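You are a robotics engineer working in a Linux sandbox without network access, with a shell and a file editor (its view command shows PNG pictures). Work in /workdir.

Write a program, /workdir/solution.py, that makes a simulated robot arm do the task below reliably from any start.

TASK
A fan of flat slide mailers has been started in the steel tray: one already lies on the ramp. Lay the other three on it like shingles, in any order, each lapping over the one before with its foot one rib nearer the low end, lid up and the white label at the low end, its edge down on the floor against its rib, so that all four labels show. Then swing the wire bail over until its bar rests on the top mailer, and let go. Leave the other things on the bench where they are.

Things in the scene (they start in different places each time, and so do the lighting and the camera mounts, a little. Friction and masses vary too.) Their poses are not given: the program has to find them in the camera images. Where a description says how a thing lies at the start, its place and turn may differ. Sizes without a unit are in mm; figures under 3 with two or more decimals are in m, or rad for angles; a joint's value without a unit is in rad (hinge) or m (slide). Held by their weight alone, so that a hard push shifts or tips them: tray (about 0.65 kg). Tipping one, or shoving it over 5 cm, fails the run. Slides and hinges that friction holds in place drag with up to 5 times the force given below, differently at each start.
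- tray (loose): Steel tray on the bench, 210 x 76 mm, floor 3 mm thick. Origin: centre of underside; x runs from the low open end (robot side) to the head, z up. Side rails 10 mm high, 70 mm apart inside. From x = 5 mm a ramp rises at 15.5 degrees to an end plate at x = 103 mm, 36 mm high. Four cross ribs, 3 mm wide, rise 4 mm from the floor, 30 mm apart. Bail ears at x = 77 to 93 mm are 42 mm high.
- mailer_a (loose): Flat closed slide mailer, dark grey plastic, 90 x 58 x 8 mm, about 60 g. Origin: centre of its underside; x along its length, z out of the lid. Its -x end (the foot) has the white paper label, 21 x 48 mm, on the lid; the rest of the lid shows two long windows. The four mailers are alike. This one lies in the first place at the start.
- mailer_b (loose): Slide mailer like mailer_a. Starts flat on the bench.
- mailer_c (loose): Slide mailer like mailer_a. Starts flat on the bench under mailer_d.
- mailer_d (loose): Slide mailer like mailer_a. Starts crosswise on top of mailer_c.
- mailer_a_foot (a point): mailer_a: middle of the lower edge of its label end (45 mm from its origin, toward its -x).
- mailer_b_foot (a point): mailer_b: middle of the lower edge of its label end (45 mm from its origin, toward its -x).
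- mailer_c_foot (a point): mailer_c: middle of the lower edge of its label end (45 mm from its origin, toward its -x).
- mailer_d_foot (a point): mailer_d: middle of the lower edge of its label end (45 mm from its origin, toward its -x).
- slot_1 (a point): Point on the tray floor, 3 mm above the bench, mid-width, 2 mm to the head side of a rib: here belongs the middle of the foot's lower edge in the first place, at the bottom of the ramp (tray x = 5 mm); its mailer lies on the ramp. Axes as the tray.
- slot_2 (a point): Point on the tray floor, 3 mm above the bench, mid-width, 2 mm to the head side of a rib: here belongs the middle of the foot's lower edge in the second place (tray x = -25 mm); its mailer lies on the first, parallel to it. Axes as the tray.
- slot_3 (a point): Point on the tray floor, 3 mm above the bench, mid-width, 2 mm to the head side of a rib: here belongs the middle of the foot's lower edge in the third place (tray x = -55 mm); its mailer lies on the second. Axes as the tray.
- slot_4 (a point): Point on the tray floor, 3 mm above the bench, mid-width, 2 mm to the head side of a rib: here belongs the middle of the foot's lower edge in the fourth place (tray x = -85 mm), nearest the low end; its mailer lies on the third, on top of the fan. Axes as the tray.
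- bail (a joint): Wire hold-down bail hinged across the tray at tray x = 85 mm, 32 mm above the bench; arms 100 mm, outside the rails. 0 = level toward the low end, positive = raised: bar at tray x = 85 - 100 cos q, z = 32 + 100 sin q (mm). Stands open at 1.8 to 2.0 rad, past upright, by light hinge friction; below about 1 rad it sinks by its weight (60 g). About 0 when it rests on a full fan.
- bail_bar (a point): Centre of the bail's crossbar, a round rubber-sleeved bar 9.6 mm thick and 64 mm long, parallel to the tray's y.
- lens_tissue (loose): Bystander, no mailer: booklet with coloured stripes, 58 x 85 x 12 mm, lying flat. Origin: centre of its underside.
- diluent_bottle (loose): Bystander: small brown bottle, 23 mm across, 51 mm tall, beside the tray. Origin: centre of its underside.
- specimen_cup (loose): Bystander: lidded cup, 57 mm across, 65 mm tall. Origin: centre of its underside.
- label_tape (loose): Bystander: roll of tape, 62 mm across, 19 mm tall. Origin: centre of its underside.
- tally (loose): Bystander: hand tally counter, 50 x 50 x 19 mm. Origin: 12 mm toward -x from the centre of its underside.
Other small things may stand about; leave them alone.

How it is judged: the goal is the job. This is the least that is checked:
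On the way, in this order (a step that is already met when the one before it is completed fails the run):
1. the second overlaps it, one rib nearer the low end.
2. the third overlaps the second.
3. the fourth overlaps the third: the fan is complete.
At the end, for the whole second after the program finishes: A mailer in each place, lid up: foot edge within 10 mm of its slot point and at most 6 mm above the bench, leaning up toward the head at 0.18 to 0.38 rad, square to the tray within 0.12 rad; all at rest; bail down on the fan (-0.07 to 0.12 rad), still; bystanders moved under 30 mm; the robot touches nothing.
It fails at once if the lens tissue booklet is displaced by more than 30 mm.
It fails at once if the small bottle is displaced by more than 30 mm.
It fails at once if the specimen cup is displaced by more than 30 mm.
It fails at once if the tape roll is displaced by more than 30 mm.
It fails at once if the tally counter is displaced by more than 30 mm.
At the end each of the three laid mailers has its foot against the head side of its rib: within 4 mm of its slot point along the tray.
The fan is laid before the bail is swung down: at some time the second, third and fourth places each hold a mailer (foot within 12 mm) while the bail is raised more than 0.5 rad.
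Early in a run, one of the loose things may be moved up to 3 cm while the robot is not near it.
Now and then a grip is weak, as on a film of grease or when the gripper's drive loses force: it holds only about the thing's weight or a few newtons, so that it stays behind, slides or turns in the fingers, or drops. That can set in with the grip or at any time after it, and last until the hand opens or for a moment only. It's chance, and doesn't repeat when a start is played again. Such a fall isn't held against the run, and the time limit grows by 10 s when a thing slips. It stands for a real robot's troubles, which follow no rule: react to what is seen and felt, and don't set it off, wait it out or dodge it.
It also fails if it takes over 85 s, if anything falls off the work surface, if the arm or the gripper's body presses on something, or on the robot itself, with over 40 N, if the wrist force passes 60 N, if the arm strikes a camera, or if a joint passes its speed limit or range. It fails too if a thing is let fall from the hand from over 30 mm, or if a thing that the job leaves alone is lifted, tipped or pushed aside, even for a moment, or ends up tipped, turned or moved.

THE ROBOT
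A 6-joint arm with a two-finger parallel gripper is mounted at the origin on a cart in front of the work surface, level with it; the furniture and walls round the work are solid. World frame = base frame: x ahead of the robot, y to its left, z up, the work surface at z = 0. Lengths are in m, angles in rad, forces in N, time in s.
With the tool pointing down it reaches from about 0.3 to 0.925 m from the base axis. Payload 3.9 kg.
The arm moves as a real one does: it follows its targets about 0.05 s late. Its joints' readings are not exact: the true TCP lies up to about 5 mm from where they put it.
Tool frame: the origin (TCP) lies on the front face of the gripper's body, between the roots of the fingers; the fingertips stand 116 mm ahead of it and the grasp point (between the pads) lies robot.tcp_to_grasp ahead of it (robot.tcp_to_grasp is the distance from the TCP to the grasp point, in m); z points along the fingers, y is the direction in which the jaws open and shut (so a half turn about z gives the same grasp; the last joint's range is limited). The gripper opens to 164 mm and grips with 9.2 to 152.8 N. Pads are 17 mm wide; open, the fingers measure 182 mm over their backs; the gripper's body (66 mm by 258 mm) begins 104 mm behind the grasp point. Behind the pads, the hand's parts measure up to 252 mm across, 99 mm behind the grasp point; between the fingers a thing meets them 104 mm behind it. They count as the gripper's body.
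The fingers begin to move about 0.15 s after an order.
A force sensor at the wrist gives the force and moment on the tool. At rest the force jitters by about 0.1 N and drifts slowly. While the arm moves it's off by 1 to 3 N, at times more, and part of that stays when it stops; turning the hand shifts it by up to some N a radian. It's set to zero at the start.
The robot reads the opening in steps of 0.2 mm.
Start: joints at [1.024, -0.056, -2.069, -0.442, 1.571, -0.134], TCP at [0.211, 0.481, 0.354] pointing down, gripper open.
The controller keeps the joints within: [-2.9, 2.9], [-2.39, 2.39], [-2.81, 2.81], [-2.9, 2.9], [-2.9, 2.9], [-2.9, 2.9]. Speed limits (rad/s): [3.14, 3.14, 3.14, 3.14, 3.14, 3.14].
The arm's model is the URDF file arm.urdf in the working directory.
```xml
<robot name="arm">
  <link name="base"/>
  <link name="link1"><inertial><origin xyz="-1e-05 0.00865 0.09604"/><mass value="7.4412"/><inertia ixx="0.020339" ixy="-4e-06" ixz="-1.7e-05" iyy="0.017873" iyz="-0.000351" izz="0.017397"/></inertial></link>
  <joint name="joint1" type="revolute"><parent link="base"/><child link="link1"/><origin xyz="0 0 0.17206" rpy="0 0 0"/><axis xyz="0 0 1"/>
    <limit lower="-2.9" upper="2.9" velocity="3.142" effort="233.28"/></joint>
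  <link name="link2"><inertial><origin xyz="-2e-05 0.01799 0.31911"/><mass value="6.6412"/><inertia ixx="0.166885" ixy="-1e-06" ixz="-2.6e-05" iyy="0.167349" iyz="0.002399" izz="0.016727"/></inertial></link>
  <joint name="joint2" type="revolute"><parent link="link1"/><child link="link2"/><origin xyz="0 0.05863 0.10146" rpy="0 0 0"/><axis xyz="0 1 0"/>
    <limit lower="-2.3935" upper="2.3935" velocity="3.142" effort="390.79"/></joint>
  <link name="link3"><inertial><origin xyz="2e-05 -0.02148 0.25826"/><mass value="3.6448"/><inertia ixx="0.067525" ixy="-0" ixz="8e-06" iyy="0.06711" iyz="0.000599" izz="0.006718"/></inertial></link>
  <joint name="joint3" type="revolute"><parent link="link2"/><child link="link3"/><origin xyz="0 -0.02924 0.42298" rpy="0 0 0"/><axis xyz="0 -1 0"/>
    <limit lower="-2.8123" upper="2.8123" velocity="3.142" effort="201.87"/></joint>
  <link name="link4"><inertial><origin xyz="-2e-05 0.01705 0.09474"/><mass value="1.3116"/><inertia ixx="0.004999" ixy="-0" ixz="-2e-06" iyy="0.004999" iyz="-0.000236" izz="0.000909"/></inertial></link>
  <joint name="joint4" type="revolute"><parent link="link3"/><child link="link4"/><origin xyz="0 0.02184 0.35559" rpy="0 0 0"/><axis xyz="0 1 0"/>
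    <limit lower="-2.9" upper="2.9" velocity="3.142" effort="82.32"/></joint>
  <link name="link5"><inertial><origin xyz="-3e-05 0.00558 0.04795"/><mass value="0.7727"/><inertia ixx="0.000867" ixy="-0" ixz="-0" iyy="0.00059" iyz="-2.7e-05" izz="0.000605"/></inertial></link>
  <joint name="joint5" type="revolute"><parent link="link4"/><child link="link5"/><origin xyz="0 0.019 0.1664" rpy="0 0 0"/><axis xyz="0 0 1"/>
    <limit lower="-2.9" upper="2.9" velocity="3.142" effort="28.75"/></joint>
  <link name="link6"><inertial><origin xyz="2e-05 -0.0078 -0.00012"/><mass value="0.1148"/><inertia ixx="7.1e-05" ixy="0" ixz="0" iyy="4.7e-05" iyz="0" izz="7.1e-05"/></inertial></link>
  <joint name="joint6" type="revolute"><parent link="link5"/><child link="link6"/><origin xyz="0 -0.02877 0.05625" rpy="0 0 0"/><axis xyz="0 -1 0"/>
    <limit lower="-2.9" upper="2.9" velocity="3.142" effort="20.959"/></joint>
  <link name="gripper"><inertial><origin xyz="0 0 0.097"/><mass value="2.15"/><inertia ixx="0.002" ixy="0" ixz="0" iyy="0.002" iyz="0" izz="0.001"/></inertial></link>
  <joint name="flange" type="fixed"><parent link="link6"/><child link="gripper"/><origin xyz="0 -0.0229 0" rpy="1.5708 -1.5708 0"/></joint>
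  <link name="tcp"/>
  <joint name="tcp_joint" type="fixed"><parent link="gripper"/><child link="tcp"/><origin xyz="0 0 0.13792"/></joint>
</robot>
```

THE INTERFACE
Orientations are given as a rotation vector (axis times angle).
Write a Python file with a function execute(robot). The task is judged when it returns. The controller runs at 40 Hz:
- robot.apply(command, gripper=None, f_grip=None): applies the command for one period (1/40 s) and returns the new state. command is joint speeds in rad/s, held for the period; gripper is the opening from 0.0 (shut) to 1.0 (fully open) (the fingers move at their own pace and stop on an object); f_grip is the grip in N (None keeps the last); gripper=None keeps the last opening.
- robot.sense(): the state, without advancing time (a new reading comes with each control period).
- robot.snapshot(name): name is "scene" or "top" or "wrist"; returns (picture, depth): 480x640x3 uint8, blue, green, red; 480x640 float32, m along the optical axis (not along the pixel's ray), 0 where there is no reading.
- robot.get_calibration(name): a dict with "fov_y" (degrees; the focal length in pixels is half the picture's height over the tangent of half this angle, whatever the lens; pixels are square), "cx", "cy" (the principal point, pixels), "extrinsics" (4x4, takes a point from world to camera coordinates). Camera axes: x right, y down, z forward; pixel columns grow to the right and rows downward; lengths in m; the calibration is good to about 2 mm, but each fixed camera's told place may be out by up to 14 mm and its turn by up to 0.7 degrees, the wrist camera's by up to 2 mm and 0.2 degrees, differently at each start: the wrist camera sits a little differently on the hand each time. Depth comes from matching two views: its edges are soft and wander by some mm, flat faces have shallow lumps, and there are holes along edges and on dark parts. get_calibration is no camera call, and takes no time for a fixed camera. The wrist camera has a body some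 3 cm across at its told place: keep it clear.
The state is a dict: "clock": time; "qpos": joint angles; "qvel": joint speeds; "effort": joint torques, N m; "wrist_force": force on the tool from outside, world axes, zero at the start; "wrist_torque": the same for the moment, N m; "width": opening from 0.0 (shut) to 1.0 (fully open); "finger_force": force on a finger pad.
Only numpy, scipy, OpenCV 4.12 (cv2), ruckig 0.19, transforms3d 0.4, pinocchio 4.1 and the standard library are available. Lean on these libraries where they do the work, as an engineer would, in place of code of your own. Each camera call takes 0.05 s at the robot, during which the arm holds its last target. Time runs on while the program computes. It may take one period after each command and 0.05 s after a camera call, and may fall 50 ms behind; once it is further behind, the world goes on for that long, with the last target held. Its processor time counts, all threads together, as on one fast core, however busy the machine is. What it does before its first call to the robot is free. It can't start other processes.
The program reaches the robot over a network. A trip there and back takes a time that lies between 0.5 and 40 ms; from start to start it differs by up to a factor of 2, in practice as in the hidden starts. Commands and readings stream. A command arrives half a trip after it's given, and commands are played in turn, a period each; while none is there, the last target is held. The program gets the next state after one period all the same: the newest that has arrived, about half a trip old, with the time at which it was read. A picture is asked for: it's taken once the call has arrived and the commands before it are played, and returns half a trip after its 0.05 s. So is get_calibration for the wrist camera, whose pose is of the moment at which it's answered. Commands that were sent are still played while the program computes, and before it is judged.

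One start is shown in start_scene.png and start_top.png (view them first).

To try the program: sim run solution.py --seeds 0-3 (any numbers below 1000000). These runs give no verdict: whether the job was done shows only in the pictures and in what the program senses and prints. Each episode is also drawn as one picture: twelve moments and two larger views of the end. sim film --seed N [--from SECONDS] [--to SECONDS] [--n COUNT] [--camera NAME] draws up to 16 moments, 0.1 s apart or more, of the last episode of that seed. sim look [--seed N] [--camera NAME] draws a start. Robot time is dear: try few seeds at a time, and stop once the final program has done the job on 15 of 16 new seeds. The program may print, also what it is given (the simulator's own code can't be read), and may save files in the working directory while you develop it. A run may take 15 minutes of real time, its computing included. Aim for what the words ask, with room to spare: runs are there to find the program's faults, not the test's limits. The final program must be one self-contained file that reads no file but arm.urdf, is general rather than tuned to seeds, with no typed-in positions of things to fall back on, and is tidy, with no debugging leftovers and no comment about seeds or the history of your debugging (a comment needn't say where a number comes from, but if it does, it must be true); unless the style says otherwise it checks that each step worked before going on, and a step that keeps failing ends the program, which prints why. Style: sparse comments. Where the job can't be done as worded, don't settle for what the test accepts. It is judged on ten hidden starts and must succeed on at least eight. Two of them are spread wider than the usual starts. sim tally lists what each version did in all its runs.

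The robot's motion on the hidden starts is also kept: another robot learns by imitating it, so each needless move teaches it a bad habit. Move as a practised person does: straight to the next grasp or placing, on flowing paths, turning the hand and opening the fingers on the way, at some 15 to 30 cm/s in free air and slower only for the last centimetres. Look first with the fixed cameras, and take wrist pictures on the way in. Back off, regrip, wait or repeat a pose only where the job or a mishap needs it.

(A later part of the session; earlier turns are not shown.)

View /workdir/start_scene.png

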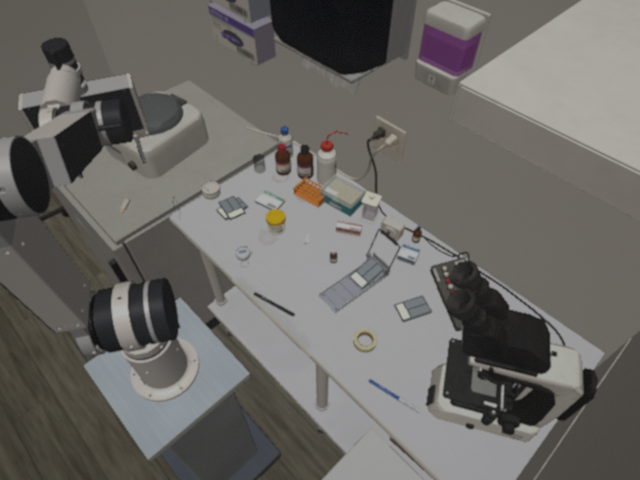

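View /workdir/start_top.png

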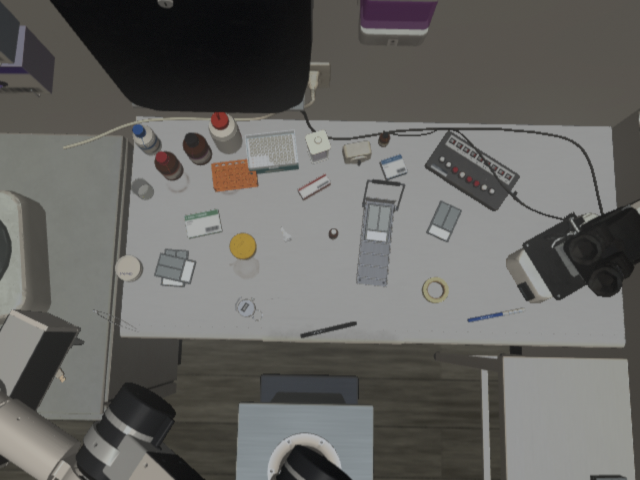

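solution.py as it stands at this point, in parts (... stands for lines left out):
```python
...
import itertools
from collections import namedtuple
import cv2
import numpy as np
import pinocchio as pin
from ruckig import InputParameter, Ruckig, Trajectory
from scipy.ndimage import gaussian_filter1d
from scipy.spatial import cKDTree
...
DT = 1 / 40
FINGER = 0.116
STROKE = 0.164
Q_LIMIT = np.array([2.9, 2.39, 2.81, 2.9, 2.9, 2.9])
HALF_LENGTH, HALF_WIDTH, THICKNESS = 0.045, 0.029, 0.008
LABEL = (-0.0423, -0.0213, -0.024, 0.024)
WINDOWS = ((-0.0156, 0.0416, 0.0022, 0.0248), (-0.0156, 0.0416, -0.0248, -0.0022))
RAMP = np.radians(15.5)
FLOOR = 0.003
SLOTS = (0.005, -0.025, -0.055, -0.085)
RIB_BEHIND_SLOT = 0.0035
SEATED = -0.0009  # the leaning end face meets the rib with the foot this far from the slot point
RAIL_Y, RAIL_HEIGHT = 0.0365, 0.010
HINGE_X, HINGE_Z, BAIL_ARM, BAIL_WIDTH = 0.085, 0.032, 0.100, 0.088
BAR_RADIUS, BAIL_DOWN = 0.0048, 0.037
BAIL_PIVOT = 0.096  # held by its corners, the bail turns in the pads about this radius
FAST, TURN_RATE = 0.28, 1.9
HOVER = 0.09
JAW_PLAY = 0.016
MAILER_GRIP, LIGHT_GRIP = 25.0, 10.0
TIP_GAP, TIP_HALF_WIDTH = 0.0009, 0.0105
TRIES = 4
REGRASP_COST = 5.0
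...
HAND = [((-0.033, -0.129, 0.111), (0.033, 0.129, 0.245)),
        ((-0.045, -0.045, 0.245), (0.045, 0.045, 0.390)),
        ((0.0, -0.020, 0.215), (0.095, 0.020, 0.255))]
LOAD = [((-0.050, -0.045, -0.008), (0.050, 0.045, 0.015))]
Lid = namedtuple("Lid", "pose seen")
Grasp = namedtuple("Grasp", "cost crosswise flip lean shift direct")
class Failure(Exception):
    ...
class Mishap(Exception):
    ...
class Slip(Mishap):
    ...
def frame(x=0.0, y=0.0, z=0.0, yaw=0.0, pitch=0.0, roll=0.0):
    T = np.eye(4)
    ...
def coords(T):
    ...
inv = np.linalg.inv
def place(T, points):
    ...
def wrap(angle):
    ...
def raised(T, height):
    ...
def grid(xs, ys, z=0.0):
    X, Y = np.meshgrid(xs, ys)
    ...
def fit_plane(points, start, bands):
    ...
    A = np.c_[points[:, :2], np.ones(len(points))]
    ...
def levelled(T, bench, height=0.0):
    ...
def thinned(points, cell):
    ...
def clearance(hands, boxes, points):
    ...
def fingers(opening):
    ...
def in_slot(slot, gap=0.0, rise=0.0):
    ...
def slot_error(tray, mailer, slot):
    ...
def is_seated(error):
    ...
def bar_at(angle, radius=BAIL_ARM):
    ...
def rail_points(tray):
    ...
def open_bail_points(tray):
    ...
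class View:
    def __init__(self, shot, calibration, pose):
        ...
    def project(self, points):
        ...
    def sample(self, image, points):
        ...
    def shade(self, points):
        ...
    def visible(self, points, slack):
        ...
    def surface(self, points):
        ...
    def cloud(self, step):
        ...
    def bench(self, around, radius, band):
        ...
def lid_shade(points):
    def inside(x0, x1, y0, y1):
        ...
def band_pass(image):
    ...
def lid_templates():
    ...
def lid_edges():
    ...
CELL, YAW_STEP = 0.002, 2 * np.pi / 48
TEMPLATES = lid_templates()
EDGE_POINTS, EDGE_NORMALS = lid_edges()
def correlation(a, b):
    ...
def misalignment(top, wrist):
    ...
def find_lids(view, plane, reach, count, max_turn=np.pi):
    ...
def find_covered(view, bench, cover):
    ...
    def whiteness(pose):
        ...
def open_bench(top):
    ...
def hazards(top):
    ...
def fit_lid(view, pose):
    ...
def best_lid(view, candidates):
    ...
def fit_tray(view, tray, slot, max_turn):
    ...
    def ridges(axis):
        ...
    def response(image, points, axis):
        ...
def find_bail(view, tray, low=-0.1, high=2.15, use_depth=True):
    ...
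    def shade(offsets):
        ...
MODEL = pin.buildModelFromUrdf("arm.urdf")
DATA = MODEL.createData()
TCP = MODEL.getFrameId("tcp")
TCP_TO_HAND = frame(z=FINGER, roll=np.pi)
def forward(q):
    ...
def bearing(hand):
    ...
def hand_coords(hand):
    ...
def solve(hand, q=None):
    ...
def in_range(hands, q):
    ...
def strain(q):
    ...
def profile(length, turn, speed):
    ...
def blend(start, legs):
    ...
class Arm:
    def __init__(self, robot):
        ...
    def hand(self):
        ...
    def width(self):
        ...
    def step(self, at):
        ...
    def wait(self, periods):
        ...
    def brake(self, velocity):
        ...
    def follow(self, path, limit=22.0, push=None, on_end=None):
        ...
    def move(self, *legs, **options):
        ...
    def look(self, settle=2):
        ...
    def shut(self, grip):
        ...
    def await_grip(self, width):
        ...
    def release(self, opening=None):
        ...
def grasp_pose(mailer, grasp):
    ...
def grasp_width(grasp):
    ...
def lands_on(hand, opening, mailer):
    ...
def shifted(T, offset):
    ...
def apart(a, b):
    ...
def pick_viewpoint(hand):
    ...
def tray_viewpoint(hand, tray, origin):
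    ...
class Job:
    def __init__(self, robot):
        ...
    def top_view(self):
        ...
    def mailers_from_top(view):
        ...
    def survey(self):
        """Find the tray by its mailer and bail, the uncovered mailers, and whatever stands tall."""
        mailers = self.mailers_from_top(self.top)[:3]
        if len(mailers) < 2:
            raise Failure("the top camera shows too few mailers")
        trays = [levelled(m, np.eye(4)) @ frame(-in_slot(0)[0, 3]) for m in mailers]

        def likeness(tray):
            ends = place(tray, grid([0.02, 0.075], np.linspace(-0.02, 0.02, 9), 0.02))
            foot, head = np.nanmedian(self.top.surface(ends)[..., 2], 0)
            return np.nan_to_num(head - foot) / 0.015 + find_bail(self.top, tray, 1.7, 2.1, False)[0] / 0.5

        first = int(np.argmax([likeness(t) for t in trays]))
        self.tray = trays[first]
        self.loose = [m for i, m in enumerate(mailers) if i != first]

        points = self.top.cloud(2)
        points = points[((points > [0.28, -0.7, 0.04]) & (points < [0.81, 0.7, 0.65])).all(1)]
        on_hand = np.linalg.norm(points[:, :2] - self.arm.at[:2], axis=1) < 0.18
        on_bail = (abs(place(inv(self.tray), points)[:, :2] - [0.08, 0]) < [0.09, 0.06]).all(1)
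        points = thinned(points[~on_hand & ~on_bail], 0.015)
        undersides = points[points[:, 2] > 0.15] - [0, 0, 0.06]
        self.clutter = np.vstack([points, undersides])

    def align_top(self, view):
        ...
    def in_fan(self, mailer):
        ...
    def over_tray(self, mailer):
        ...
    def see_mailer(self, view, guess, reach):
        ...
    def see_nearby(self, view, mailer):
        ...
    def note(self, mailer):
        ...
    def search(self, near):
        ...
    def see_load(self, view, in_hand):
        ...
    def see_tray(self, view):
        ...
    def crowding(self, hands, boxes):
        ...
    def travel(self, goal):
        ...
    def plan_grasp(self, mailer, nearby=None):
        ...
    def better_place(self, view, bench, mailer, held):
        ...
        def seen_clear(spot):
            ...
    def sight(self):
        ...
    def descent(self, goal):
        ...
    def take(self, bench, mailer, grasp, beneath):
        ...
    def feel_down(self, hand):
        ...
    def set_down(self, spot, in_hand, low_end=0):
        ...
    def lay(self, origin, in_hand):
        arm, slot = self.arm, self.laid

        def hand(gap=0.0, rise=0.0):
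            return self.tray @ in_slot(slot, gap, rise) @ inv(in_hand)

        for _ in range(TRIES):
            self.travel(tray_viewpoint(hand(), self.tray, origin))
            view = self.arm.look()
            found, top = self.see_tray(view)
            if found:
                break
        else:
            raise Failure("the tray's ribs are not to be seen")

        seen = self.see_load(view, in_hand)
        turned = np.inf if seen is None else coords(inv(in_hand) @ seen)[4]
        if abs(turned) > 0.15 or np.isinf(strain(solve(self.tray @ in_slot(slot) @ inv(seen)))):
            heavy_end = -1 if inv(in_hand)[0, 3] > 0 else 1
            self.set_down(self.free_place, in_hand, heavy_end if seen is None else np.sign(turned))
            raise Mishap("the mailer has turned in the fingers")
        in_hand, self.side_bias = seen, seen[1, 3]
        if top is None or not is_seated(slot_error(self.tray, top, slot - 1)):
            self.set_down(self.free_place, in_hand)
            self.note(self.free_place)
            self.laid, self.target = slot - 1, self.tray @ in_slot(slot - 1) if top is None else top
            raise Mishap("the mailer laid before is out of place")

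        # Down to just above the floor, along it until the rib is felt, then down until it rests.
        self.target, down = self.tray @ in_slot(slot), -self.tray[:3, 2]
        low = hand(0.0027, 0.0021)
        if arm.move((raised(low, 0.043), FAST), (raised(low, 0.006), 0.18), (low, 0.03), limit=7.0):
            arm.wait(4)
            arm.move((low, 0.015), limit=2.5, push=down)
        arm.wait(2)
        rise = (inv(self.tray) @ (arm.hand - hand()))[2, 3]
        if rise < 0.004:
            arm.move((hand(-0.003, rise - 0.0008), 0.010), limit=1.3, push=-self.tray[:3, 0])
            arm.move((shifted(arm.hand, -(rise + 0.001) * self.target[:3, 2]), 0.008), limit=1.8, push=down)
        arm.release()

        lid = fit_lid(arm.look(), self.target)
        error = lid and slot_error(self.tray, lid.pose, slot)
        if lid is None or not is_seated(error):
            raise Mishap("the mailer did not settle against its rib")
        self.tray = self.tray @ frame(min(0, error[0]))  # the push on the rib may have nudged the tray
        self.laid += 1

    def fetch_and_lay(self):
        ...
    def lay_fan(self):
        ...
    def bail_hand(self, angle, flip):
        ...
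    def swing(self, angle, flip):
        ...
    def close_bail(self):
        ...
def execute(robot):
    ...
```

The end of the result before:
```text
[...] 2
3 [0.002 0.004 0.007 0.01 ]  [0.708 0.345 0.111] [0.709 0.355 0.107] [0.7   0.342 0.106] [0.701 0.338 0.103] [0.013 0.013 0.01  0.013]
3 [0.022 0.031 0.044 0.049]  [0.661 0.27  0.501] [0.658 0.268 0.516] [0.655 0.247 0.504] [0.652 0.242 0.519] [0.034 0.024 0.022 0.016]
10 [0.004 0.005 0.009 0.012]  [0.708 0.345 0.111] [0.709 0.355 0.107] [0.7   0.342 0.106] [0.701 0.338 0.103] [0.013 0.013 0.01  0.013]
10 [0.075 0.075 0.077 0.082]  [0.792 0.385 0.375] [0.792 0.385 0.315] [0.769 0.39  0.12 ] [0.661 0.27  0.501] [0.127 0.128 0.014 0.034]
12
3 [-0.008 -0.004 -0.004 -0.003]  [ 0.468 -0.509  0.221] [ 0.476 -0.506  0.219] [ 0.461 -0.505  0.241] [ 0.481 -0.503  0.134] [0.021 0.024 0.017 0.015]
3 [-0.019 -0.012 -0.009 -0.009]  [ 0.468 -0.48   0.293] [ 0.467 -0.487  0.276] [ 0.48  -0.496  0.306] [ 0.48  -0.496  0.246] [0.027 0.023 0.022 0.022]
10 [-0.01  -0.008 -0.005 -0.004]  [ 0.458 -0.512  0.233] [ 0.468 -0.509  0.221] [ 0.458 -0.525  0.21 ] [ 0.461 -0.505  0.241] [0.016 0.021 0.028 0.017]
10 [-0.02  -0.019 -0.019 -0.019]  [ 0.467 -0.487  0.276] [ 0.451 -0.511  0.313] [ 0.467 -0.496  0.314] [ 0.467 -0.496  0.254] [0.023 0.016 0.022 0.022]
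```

```bash
cd /workdir; python3 - <<'E'
s=open('solution.py').read()
def R(a,b):
    global s
    assert a in s,a
    s=s.replace(a,b)
R("        undersides = points[points[:, 2] > 0.15] - [0, 0, 0.06]\n","""        points = points[cKDTree(points).query(points, 4)[0][:, 3] < 0.03]
        undersides = points[(points[:, 2] > 0.15) & (points[:, 2] < 0.46)] - [0, 0, 0.06]
""")
R("limit=1.3, push","limit=1.1, push")
open('solution.py','w').write(s)
E
cat -n solution.py | sed -n '1,60p;395,1100p'; awk 'length>120' solution.py
```

```text
     1	"""Lay three slide mailers into the tray like shingles, then swing the bail down on them.
     2	
     3	Frames: a mailer's and the tray's are as in the task. The hand's has its origin between
     4	the fingertips, z back along the fingers and x toward the wrist camera.
     5	"""
     6	import itertools
     7	from collections import namedtuple
     8	
     9	import cv2
    10	import numpy as np
    11	import pinocchio as pin
    12	from ruckig import InputParameter, Ruckig, Trajectory
    13	from scipy.ndimage import gaussian_filter1d
    14	from scipy.spatial import cKDTree
    15	
    16	cv2.setNumThreads(1)
    17	
    18	DT = 1 / 40
    19	FINGER = 0.116
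    20	STROKE = 0.164
    21	Q_LIMIT = np.array([2.9, 2.39, 2.81, 2.9, 2.9, 2.9])
    22	
    23	HALF_LENGTH, HALF_WIDTH, THICKNESS = 0.045, 0.029, 0.008
    24	LABEL = (-0.0423, -0.0213, -0.024, 0.024)
    25	WINDOWS = ((-0.0156, 0.0416, 0.0022, 0.0248), (-0.0156, 0.0416, -0.0248, -0.0022))
    26	
    27	RAMP = np.radians(15.5)
    28	FLOOR = 0.003
    29	SLOTS = (0.005, -0.025, -0.055, -0.085)
    30	RIB_BEHIND_SLOT = 0.0035
    31	SEATED = -0.0009  # the leaning end face meets the rib with the foot this far from the slot point
    32	RAIL_Y, RAIL_HEIGHT = 0.0365, 0.010
    33	HINGE_X, HINGE_Z, BAIL_ARM, BAIL_WIDTH = 0.085, 0.032, 0.100, 0.088
    34	BAR_RADIUS, BAIL_DOWN = 0.0048, 0.037
    35	BAIL_PIVOT = 0.096  # held by its corners, the bail turns in the pads about this radius
    36	
    37	FAST, TURN_RATE = 0.28, 1.9
    38	HOVER = 0.09
    39	JAW_PLAY = 0.016
    40	MAILER_GRIP, LIGHT_GRIP = 25.0, 10.0
    41	TIP_GAP, TIP_HALF_WIDTH = 0.0009, 0.0105
    42	TRIES = 4
    43	REGRASP_COST = 5.0
    44	
    45	# Boxes in the hand frame, as (low corner, high corner).
    46	HAND = [((-0.033, -0.129, 0.111), (0.033, 0.129, 0.245)),
    47	        ((-0.045, -0.045, 0.245), (0.045, 0.045, 0.390)),
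    48	        ((0.0, -0.020, 0.215), (0.095, 0.020, 0.255))]
    49	LOAD = [((-0.050, -0.045, -0.008), (0.050, 0.045, 0.015))]
    50	
    51	Lid = namedtuple("Lid", "pose seen")
    52	Grasp = namedtuple("Grasp", "cost crosswise flip lean shift direct")
    53	
    54	
    55	class Failure(Exception):
    56	    """The job cannot go on."""
    57	
    58	
    59	class Mishap(Exception):
    60	    """A step went wrong and may be tried again."""
   395	    for _, pose in candidates:
   396	        lid = fit_lid(view, pose)
   397	        if lid is not None:
   398	            return lid
   399	    return None
   400	
   401	
   402	def fit_tray(view, tray, slot, max_turn):
   403	    """Refine the tray's pose on the ribs and rails that are still bare. Returns (score, pose)."""
   404	    res, side = 0.0005, 10
   405	    xs, ys = np.arange(-0.120, SLOTS[slot - 1] + 0.01, res), np.arange(-0.056, 0.056, res)
   406	    height = place(inv(tray), view.surface(place(tray, grid(xs, ys, 0.007))))[..., 2]
   407	    height[height > 0.014] = np.nan
   408	
   409	    def ridges(axis):
   410	        ridge = height - (np.roll(height, side, axis) + np.roll(height, -side, axis)) / 2
   411	        return cv2.GaussianBlur(np.nan_to_num(ridge).astype(np.float32), (0, 0), 2)
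   412	
   413	    ribs = grid(np.array(SLOTS[slot:]) - RIB_BEHIND_SLOT, np.linspace(-0.028, 0.028, 24)).reshape(-1, 3)
   414	    rails = grid(np.arange(-0.100, SLOTS[slot - 1] - 0.01, 0.002), [-RAIL_Y, RAIL_Y]).reshape(-1, 3)
   415	    shifts, turns = np.arange(-0.008, 0.0081, 0.00025), np.linspace(-max_turn, max_turn, 15)
   416	    pivot = rails[:, 0].mean()
   417	
   418	    def response(image, points, axis):
   419	        moved = np.empty((len(turns), len(shifts), len(points), 2), np.float32)
   420	        moved[..., 0] = points[:, 0] - turns[:, None, None] * points[:, 1]
   421	        moved[..., 1] = points[:, 1] + turns[:, None, None] * (points[:, 0] - pivot)
   422	        moved[..., axis] += shifts[:, None]
   423	        cells = ((moved - np.float32([xs[0], ys[0]])) / np.float32(res)).reshape(-1, len(points), 2)
   424	        return cv2.remap(image, cells, None, cv2.INTER_LINEAR).sum(1).reshape(len(turns), -1)
   425	
   426	    along, across = response(ridges(1), ribs, 0), response(ridges(0), rails, 1)
   427	    total = along.max(1) + across.max(1)
   428	    k = (total * (1 - 10 * turns ** 2)).argmax()
   429	    if along[k].max() < 0.012 or across[k].max() < 0.025:
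   430	        return 0.0, None
   431	    dx, dy = shifts[along[k].argmax()], shifts[across[k].argmax()]
   432	    return total[k], tray @ frame(pivot + dx, dy, 0, turns[k]) @ frame(-pivot)
   433	
   434	
   435	def find_bail(view, tray, low=-0.1, high=2.15, use_depth=True):
   436	    """(Contrast, angle) at which the black bar stands out best."""
   437	    angles, radii = np.arange(low, high, 0.006), BAIL_ARM + np.linspace(-0.008, 0.008, 9)
   438	    bars = place(tray, bar_at(angles, radii[:, None]).reshape(-1, 3))
   439	    flank = np.cross(bars - view.pose[:3, 3], tray[:3, 1])
   440	    flank /= np.linalg.norm(flank, axis=1, keepdims=True)
   441	    line = bars[:, None] + np.linspace(-0.024, 0.024, 9)[:, None] * tray[:3, 1]
   442	
   443	    def shade(offsets):
   444	        return np.mean([np.log(view.shade(line + d * flank[:, None]) + 5).mean(1) for d in offsets], 0)
   445	
   446	    rim = np.array([0.006, 0.0085])
   447	    contrast = np.minimum(shade(rim), shade(-rim)) - shade(np.linspace(-0.004, 0.004, 5))
   448	    if use_depth:
   449	        depth, distance = view.sample(view.depth, line)
   450	        miss = np.ma.median(np.ma.masked_invalid(depth + BAR_RADIUS - distance), 1).filled(0.01)
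   451	        contrast /= 1 + (miss / 0.008) ** 2
   452	    contrast = gaussian_filter1d(contrast.reshape(len(radii), -1).max(0), 1.5)
   453	    return contrast.max(), angles[contrast.argmax()]
   454	
   455	
   456	# ---------------------------------------------------------------- motion
   457	
   458	MODEL = pin.buildModelFromUrdf("arm.urdf")
   459	DATA = MODEL.createData()
   460	TCP = MODEL.getFrameId("tcp")
   461	TCP_TO_HAND = frame(z=FINGER, roll=np.pi)
   462	
   463	
   464	def forward(q):
   465	    pin.framesForwardKinematics(MODEL, DATA, q)
   466	    return DATA.oMf[TCP].homogeneous @ TCP_TO_HAND
   467	
   468	
   469	def bearing(hand):
   470	    return np.arctan2(hand[1, 3], hand[0, 3]) - 0.14
   471	
   472	
   473	def hand_coords(hand):
   474	    """Coordinates whose yaw is unwound to suit the last joint's range."""
   475	    c = coords(hand)
   476	    c[3] = bearing(hand) + wrap(c[3] - bearing(hand))
   477	    return c
   478	
   479	
   480	def solve(hand, q=None):
   481	    if q is None:
   482	        q = np.array([bearing(hand), 0.2, -2.3, -0.9, np.pi / 2, bearing(hand) - hand_coords(hand)[3]])
   483	    goal = hand @ inv(TCP_TO_HAND)
   484	    for _ in range(25):
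   485	        J = pin.computeFrameJacobian(MODEL, DATA, q, TCP, pin.LOCAL_WORLD_ALIGNED)
   486	        now = pin.updateFramePlacement(MODEL, DATA, TCP)
   487	        error = np.r_[goal[:3, 3] - now.translation, pin.log3(goal[:3, :3] @ now.rotation.T)]
   488	        if abs(error).max() < 1e-6:
   489	            return q
   490	        step = np.linalg.solve(J.T @ J + 1e-7 * np.eye(6), J.T @ error)
   491	        q = q + step / max(1, abs(step).max() / 0.3)
   492	    return None
   493	
   494	
   495	def in_range(hands, q):
   496	    for hand in hands:
   497	        q = solve(hand, q)
   498	        if q is None or (abs(q) > Q_LIMIT - 0.02).any():
   499	            return False
   500	    return True
   501	
   502	
   503	def strain(q):
   504	    """Zero for a comfortable posture, growing as the elbow folds; infinite out of range."""
   505	    if q is None or (abs(q) > Q_LIMIT - 0.04).any():
   506	        return np.inf
   507	    return (max(0, -q[2] - 2.6) / 0.1) ** 2
   508	
   509	
   510	def profile(length, turn, speed):
   511	    """Progress from 0 to 1 per period along one leg, and the periods its start and stop take."""
   512	    length, turn = max(length, 1e-5), max(turn, 1e-5)
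   513	    job, motion = InputParameter(1), Trajectory(1)
   514	    job.target_position = [1.0]
   515	    job.max_velocity = [min(speed / length, TURN_RATE / turn, 50)]
   516	    job.max_acceleration = [min(1.2 / length, 7 / turn, 500)]
   517	    job.max_jerk = [min(9 / length, 50 / turn, 5000)]
   518	    Ruckig(1).calculate(job, motion)
   519	    times = np.linspace(0, motion.duration, int(motion.duration / DT) + 2)
   520	    progress = np.array([motion.at_time(t)[0][0] for t in times])
   521	    rate = np.diff(progress)
   522	    return progress[1:], int(np.argmax(rate > 0.98 * rate.max()))
   523	
   524	
   525	def blend(start, legs):
   526	    """Hand coordinates per period through the (pose, speed) legs, each begun as the last slows."""
   527	    pieces, here, end, last_ramp = [], start, 0, 0
   528	    for pose, speed in legs:
   529	        change = hand_coords(pose) - here
   530	        progress, ramp = profile(np.linalg.norm(change[:3]), np.linalg.norm(change[3:]), speed)
   531	        begin = end - min(ramp, last_ramp)
   532	        pieces.append((begin, progress, change))
   533	        here, end, last_ramp = here + change, begin + len(progress), ramp
   534	    path = np.tile(start, (end, 1))
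   535	    for begin, progress, change in pieces:
   536	        path[begin:] += np.pad(progress, (0, end - begin - len(progress)), "edge")[:, None] * change
   537	    return path
   538	
   539	
   540	class Arm:
   541	    def __init__(self, robot):
   542	        self.robot = robot
   543	        self.calibration = robot.get_calibration("wrist")
   544	        self.state = robot.sense()
   545	        self.q = self.state["qpos"].copy()
   546	        self.at = hand_coords(forward(self.q))
   547	        self.mount = inv(self.hand) @ inv(self.calibration["extrinsics"])
   548	        self.opening, self.grip = STROKE, MAILER_GRIP
   549	        self.held_width = None
   550	        self.forces = [self.state["wrist_force"]]
   551	
   552	    @property
   553	    def hand(self):
   554	        return frame(*self.at)
   555	
   556	    @property
   557	    def width(self):
   558	        return self.state["width"] * STROKE
   559	
   560	    def step(self, at):
   561	        q = solve(frame(*at), self.q)
   562	        if q is None or (abs(q) > Q_LIMIT - 0.005).any():
   563	            raise Failure("the path leaves the arm's range")
   564	        speed = (q - self.q) / DT
   565	        speed /= max(1, abs(speed).max() / 2.8)
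   566	        self.state = self.robot.apply(speed, gripper=self.opening / STROKE, f_grip=self.grip)
   567	        self.q, self.at = self.q + speed * DT, at
   568	        self.forces.append(self.state["wrist_force"])
   569	
   570	    def wait(self, periods):
   571	        for _ in range(periods):
   572	            self.step(self.at)
   573	
   574	    def brake(self, velocity):
   575	        periods = int(max(np.linalg.norm(velocity[:3]) / 1.5, abs(velocity[3]) / 9) / DT ** 2)
   576	        for share in np.linspace(1, 0, periods + 2)[1:-1]:
   577	            self.step(self.at + share * velocity)
   578	
   579	    def follow(self, path, limit=22.0, push=None, on_end=None):
   580	        """Play a path. Returns True if a force over the limit (along push, if given) stopped it."""
   581	        rest = np.mean(self.forces[-3:], 0)
   582	        trail = [self.at] * 3
   583	        for i, at in enumerate(path):
   584	            if on_end and i == max(0, len(path) - 5):
   585	                on_end()
   586	            self.step(at)
   587	            trail.append(at)
   588	            if self.held_width and self.width < self.held_width - 0.004:
   589	                self.held_width, self.opening = None, self.held_width + JAW_PLAY
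   590	                self.brake(at - trail[-2])
   591	                raise Slip("the grip slipped")
   592	            force = self.forces[-1]
   593	            if push is None:
   594	                pressure = np.linalg.norm(force - rest) * (force @ force > rest @ rest)
   595	            else:
   596	                pressure = (rest - force) @ push
   597	            if pressure > limit:
   598	                self.step(trail[-3])
   599	                return True
   600	        return False
   601	
   602	    def move(self, *legs, **options):
   603	        return self.follow(blend(self.at, legs), **options)
   604	
   605	    def look(self, settle=2):
   606	        self.wait(settle)
   607	        shot = self.robot.snapshot("wrist")
   608	        return View(shot, self.calibration, forward(self.robot.sense()["qpos"]) @ self.mount)
   609	
   610	    def shut(self, grip):
   611	        self.opening, self.grip = 0.0, grip
   612	
   613	    def await_grip(self, width):
   614	        for _ in range(24):
   615	            before = self.width
   616	            self.wait(1)
   617	            if self.state["finger_force"] > 0.5 * self.grip and abs(before - self.width) < 0.0003:
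   618	                break
   619	            if self.width < width - 0.008:
   620	                break
   621	        if abs(self.width - width) > 0.006:
   622	            self.release(width + JAW_PLAY)
   623	            raise Mishap("the fingers did not close on it")
   624	        self.held_width = self.width
   625	
   626	    def release(self, opening=None):
   627	        self.held_width, self.opening = None, opening or self.held_width + JAW_PLAY
   628	        for _ in range(30):
   629	            self.wait(1)
   630	            if self.width > self.opening - 0.006:
   631	                break
   632	
   633	
   634	# ---------------------------------------------------------------- the job
   635	
   636	def grasp_pose(mailer, grasp):
   637	    height = TIP_GAP + TIP_HALF_WIDTH * abs(np.sin(grasp.lean))
   638	    return (mailer @ frame(yaw=np.pi / 2 * grasp.crosswise)
   639	            @ frame(grasp.shift, 0, height, pitch=grasp.lean) @ frame(yaw=np.pi * grasp.flip))
   640	
   641	
   642	def grasp_width(grasp):
   643	    return 2 * (HALF_LENGTH if grasp.crosswise else HALF_WIDTH)
   644	
   645	
   646	def lands_on(hand, opening, mailer):
   647	    """Whether the lower edge of an open finger would come down on the mailer's lid."""
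   648	    if mailer is None:
   649	        return False
   650	    edge = -TIP_HALF_WIDTH * np.sign(hand[2, 0])
   651	    tips = place(inv(mailer) @ hand, grid([edge], np.array([-1, 1]) * (opening / 2 + 0.002)))
   652	    return (abs(tips[..., :2]) < [HALF_LENGTH - 0.002, HALF_WIDTH - 0.002]).all(-1).any()
   653	
   654	
   655	def shifted(T, offset):
   656	    return frame(*offset) @ T
   657	
   658	
   659	def apart(a, b):
   660	    return np.linalg.norm(a[:2, 3] - b[:2, 3])
   661	
   662	
   663	def pick_viewpoint(hand):
   664	    """Above a grasp, drawn back until the gripper's body no longer hides the mailer."""
   665	    yaw, pitch = coords(hand)[3:5]
   666	    back = max(0, 0.065 - 0.014 - HOVER * np.tan(0.36 + pitch))
< truncated lines 333-520 >
...    under_way = (np.linalg.norm(track[:, None] - track[[0, -1]], axis=2) > 0.07).all(1)
   855	                cost += 15 * np.maximum(0, 0.055 - self.hazards.query(track)[0])[under_way].sum()
   856	            if cost >= best_cost:
   857	                continue
   858	            hands = [frame(*at) for at in samples]
   859	            cost += max(0, self.crowding(hands, boxes) - unavoidable)
   860	            if cost < best_cost and in_range(hands, arm.q):
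   861	                best_cost, best_path = cost, path
   862	        if best_path is None:
   863	            raise Failure("no path within the arm's range")
   864	        if arm.follow(best_path):
   865	            raise Mishap("the hand met something on its way")
   866	
   867	    def plan_grasp(self, mailer, nearby=None):
   868	        """The best grasp: one that also suits the next place if possible, else one to move the mailer with."""
   869	        seat, wrist = self.tray @ in_slot(self.laid), self.arm.q[5]
   870	        leans = np.radians([10, 3, 17, -6, 24, -15, -24, 32])
   871	        best = Grasp(np.inf, 0, 0, 0, 0, False)
   872	        for (direct, crosswise), flip, lean in itertools.product(((1, 0), (0, 0), (0, 1)), (0, 1), leans):
   873	            cost = ((lean - np.radians(8) * direct) / 0.25) ** 2 + (0 if direct else REGRASP_COST - 0.5 * crosswise)
   874	            if cost >= best.cost:
   875	                continue
   876	            grasp = Grasp(cost, crosswise, flip, lean, 0, direct)
   877	            pick, put = grasp_pose(mailer, grasp), grasp_pose(seat, grasp)
   878	            q = solve(pick)
   879	            cost += max(strain(q), strain(solve(pick_viewpoint(pick))))
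   880	            if cost >= best.cost or (nearby is None and abs(q[5]) > 2.8):
   881	                continue
   882	            cost += 0.3 * abs(q[5] - wrist)
   883	            if direct:
   884	                beside, q_put = tray_viewpoint(put, self.tray, mailer), solve(put)
   885	                cost += max(strain(q_put), strain(solve(beside)))
   886	                if cost >= best.cost:
   887	                    continue
   888	                cost += 0.3 * abs(q_put[5] - q[5]) + 0.3 * flip + self.crowding([put, beside], HAND)
   889	            jaws = fingers(grasp_width(grasp) + JAW_PLAY)
   890	            for shift in (0, 0.008, -0.008, 0.016) + (() if crosswise else (0.024,)):
   891	                total = cost + (shift / 0.012) ** 2
   892	                if total >= best.cost:
   893	                    break
   894	                pick = grasp_pose(mailer, grasp._replace(shift=shift))
   895	                column = [raised(pick, h) for h in (0, 0.015, 0.05)]
   896	                total += self.crowding(column + [pick_viewpoint(pick)], HAND + jaws)
   897	                if nearby is not None and total < best.cost:
   898	                    total += (max(0, 0.004 - clearance(column, jaws + HAND[:1], nearby)) / 0.0012) ** 2
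   899	                if total < best.cost:
   900	                    best = grasp._replace(cost=total, shift=shift)
   901	        if best.cost > 6 * REGRASP_COST:
   902	            raise Failure("no safe grasp on a mailer")
   903	        return best
   904	
   905	    def better_place(self, view, bench, mailer, held):
   906	        """The handiest clear pose at which to set the mailer down, to take it from there to the tray."""
   907	        usual = Grasp(0, 0, 0, np.radians(10), 0, True)
   908	        footprint = grid(np.linspace(-0.066, 0.066, 27), np.linspace(-0.05, 0.05, 21))
   909	
   910	        def seen_clear(spot):
   911	            seen = view.surface(place(spot, footprint))
   912	            height = place(inv(spot), seen)[..., 2]
   913	            own = (abs(place(inv(mailer @ frame(z=0.006)), seen)) < [0.05, 0.034, 0.0065]).all(-1)
   914	            blocked = ((height > 0.003) | (height < -0.012)) & ~own
   915	            return blocked.sum() <= 3 and np.isnan(height).mean() < 0.2
   916	
   917	        near = [r * np.array([np.cos(a), np.sin(a)]) for r in (0.035, 0.07, 0.105) for a in np.arange(8) * np.pi / 4]
   918	        far = open_bench(self.top_view()) - mailer[:2, 3]
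   919	        places = [(np.zeros(2), True)] + [(offset, True) for offset in near] + [(offset, False) for offset in far]
   920	        options = []
   921	        for (offset, check), turn in itertools.product(places, (0, 0.5, -0.5, 1.0, -1.0, 1.6, -1.6, 2.4, -2.4)):
   922	            way = np.hypot(*offset) + 0.5 * np.hypot(*(mailer[:2, 3] + offset - self.tray[:2, 3]))
   923	            options.append((way + 0.03 * abs(turn), offset, check, turn))
   924	        for _, offset, check, turn in sorted(options, key=lambda option: option[0]):
   925	            spot = shifted(mailer, [*offset, 0]) @ frame(yaw=turn)
   926	            spot = levelled(spot, bench) if offset.any() else spot
   927	            hands = [grasp_pose(spot, usual), grasp_pose(spot, held)]
   928	            if any(abs(hand_coords(hand)[3] - bearing(hand)) > 2.7 for hand in hands):
   929	                continue
   930	            if self.over_tray(spot) or (check and not seen_clear(spot)):
   931	                continue
   932	            hands += [pick_viewpoint(hands[0]), raised(hands[1], 0.06)]
   933	            if self.crowding(hands, HAND) < 0.5 and all(strain(solve(hand)) < 0.7 for hand in hands):
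   934	                return spot if check else levelled(spot, frame(z=bench[2, 3]))
   935	        raise Failure("no clear place to take a fresh grasp of a mailer")
   936	
   937	    # ---- doing
   938	
   939	    def sight(self):
   940	        """Go over the target mailer and measure it. Returns the view, the bench, its pose and the grasp."""
   941	        arm = self.arm
   942	        grasp = self.plan_grasp(self.target)
   943	        for _ in range(TRIES):
   944	            arm.opening = grasp_width(grasp) + JAW_PLAY
   945	            self.travel(pick_viewpoint(grasp_pose(self.target, grasp)))
   946	            view = self.arm.look()
   947	            if not self.tray_measured:
   948	                self.align_top(view)
   949	            lid = self.see_mailer(view, self.target, 0.056)
   950	            if lid is None:
   951	                self.target = self.search(self.target)
   952	                grasp = self.plan_grasp(self.target)
   953	                continue
   954	            mailer = lid.pose
   955	            bench = view.bench(mailer[:2, 3], 0.14, 0.0015)
   956	            if mailer[:3, 2] @ bench[:3, 2] > np.cos(0.04):
   957	                mailer = levelled(mailer, bench, (inv(bench) @ mailer)[2, 3])
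   958	            self.target = mailer
   959	            before, grasp = grasp, self.plan_grasp(mailer, self.see_nearby(view, mailer))
   960	            turn = hand_coords(grasp_pose(mailer, grasp))[3] - arm.at[3]
   961	            if lid.seen > 0.5 and abs(turn) < 0.6 and grasp.crosswise == before.crosswise:
   962	                return view, bench, mailer, grasp
   963	        raise Mishap("no good view of the mailer")
   964	
   965	    def descent(self, goal):
   966	        """Legs that first bring the hand over the goal, and lower it meanwhile and after."""
   967	        above = raised(goal, max(0, self.arm.at[2] - goal[2, 3] - 0.012))
   968	        return (above, FAST), (goal, FAST)
   969	
   970	    def take(self, bench, mailer, grasp, beneath):
   971	        """Grip the mailer. Returns its pose in the hand."""
   972	        arm = self.arm
   973	        hand = grasp_pose(mailer, grasp) @ frame(y=-self.side_bias)
   974	        # A mailer that lies askew or in the tray is gripped higher, to clear the bench and the rails.
   975	        reach = arm.opening / 2 + 0.01
   976	        tips = place(inv(bench) @ hand, grid([-TIP_HALF_WIDTH, TIP_HALF_WIDTH], [-reach, reach]))
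   977	        rails = place(inv(hand), rail_points(self.tray))
   978	        rails = rails[(abs(rails[:, :2]) < [TIP_HALF_WIDTH, reach]).all(1), 2]
   979	        hand = raised(hand, np.clip(TIP_GAP - min([tips[..., 2].min(), *-rails]), 0, 0.003))
   980	        flat = mailer[:3, 2] @ bench[:3, 2] > np.cos(0.04) and not self.over_tray(mailer)
   981	        supported = tips[..., 2].min() < 0.003 or lands_on(hand, arm.opening, beneath)
   982	
   983	        known = self.height_bias is not None
   984	        if flat and supported and not known:
   985	            blocked = self.feel_down(hand)
   986	        else:
   987	            low = raised(hand, self.height_bias if known else -0.003)
   988	            blocked = arm.move(*self.descent(raised(low, 0.009)), (low, 0.035 if flat and known else 0.01),
   989	                               limit=8.0, on_end=lambda: arm.shut(MAILER_GRIP))
   990	        if blocked:
   991	            too_high = arm.at[2] - hand[2, 3] - (self.height_bias or 0) > 0.003
   992	            arm.move((raised(arm.hand, 0.0005), 0.02))
   993	            if too_high:
   994	                arm.release(grasp_width(grasp) + JAW_PLAY)
   995	                raise Mishap("a finger met something above the mailer")
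   996	        arm.shut(MAILER_GRIP)
   997	        try:
   998	            arm.await_grip(grasp_width(grasp))
   999	        except Mishap:
  1000	            self.height_bias = None
  1001	            raise
  1002	        return inv(arm.hand) @ mailer
  1003	
  1004	    def feel_down(self, hand):
  1005	        """Lower the fingertips until they touch what the mailer lies on, and learn the depth's error from that."""
  1006	        arm = self.arm
  1007	        if arm.move(*self.descent(raised(hand, 0.009)), (raised(hand, 0.0015), 0.035), limit=8.0):
  1008	            return True
  1009	        arm.wait(1)
  1010	        if arm.move((raised(hand, -0.0075), 0.009), limit=2.5, push=np.array([0, 0, -1.0])):
  1011	            self.height_bias = forward(arm.state["qpos"])[2, 3] - hand[2, 3] + TIP_GAP
  1012	        arm.shut(MAILER_GRIP)
  1013	        arm.move((raised(hand, self.height_bias or -0.002), 0.02))
  1014	        return False
  1015	
  1016	    def set_down(self, spot, in_hand, low_end=0):
  1017	        """Put the held mailer on the bench. If one end hangs low (-1 foot, +1 head), draw it flat on the way down."""
  1018	        arm = self.arm
  1019	        hand = spot @ inv(in_hand)
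  1020	        if low_end:
  1021	            self.travel(shifted(hand, 0.03 * low_end * spot[:3, 0] + [0, 0, 0.08]))
  1022	            arm.grip = LIGHT_GRIP
  1023	            legs = [(shifted(hand, 0.03 * low_end * spot[:3, 0] + [0, 0, 0.05]), FAST), (raised(hand, 0.008), 0.06)]
  1024	        elif apart(hand, arm.hand) < 0.025 and abs(hand_coords(hand)[3] - arm.at[3]) < 1.1:
  1025	            legs = [(raised(arm.hand, 0.012), 0.15), (raised(hand, 0.012), 0.15)]
  1026	        else:
  1027	            self.travel(raised(hand, 0.08))
  1028	            legs = [(raised(hand, 0.012), FAST)]
  1029	        self.target = spot
  1030	        arm.move(*legs, (raised(hand, 0.004), 0.04))
  1031	        arm.wait(2)
  1032	        arm.move((raised(hand, -0.005), 0.01), limit=2.0, push=np.array([0, 0, -1.0]))
  1033	        arm.release()
  1034	
  1035	    def lay(self, origin, in_hand):
  1036	        arm, slot = self.arm, self.laid
  1037	
  1038	        def hand(gap=0.0, rise=0.0):
  1039	            return self.tray @ in_slot(slot, gap, rise) @ inv(in_hand)
  1040	
  1041	        for _ in range(TRIES):
  1042	            self.travel(tray_viewpoint(hand(), self.tray, origin))
  1043	            view = self.arm.look()
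  1044	            found, top = self.see_tray(view)
  1045	            if found:
  1046	                break
  1047	        else:
  1048	            raise Failure("the tray's ribs are not to be seen")
  1049	
  1050	        seen = self.see_load(view, in_hand)
  1051	        turned = np.inf if seen is None else coords(inv(in_hand) @ seen)[4]
  1052	        if abs(turned) > 0.15 or np.isinf(strain(solve(self.tray @ in_slot(slot) @ inv(seen)))):
  1053	            heavy_end = -1 if inv(in_hand)[0, 3] > 0 else 1
  1054	            self.set_down(self.free_place, in_hand, heavy_end if seen is None else np.sign(turned))
  1055	            raise Mishap("the mailer has turned in the fingers")
  1056	        in_hand, self.side_bias = seen, seen[1, 3]
  1057	        if top is None or not is_seated(slot_error(self.tray, top, slot - 1)):
  1058	            self.set_down(self.free_place, in_hand)
  1059	            self.note(self.free_place)
  1060	            self.laid, self.target = slot - 1, self.tray @ in_slot(slot - 1) if top is None else top
  1061	            raise Mishap("the mailer laid before is out of place")
  1062	
  1063	        # Down to just above the floor, along it until the rib is felt, then down until it rests.
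  1064	        self.target, down = self.tray @ in_slot(slot), -self.tray[:3, 2]
  1065	        low = hand(0.0027, 0.0021)
  1066	        if arm.move((raised(low, 0.043), FAST), (raised(low, 0.006), 0.18), (low, 0.03), limit=7.0):
  1067	            arm.wait(4)
  1068	            arm.move((low, 0.015), limit=2.5, push=down)
  1069	        arm.wait(2)
  1070	        rise = (inv(self.tray) @ (arm.hand - hand()))[2, 3]
  1071	        if rise < 0.004:
  1072	            arm.move((hand(-0.003, rise - 0.0008), 0.010), limit=1.1, push=-self.tray[:3, 0])
  1073	            arm.move((shifted(arm.hand, -(rise + 0.001) * self.target[:3, 2]), 0.008), limit=1.8, push=down)
  1074	        arm.release()
  1075	
  1076	        lid = fit_lid(arm.look(), self.target)
  1077	        error = lid and slot_error(self.tray, lid.pose, slot)
  1078	        if lid is None or not is_seated(error):
  1079	            raise Mishap("the mailer did not settle against its rib")
  1080	        self.tray = self.tray @ frame(min(0, error[0]))  # the push on the rib may have nudged the tray
  1081	        self.laid += 1
  1082	
  1083	    def fetch_and_lay(self):
  1084	        for _ in range(TRIES):
  1085	            view, bench, mailer, grasp = self.sight()
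  1086	            error = slot_error(self.tray, mailer, self.laid)
  1087	            if self.tray_measured and is_seated(error) and error[0] < 0.0015:
  1088	                self.laid += 1
  1089	                return
  1090	            stacked = (inv(bench) @ mailer)[2, 3] > 0.003 and not self.over_tray(mailer)
  1091	            beneath = find_covered(view, bench, mailer) if stacked else None
  1092	            spot = None if grasp.direct else self.better_place(view, bench, mailer, grasp)
  1093	            if not self.over_tray(mailer):
  1094	                self.free_place = mailer
  1095	            in_hand = self.take(bench, mailer, grasp, beneath)
  1096	            if beneath is not None and all(apart(m, beneath) > 0.04 for m in self.loose):
  1097	                self.loose.append(beneath)
  1098	            if grasp.direct:
  1099	                self.lay(mailer, in_hand)
  1100	                return
```

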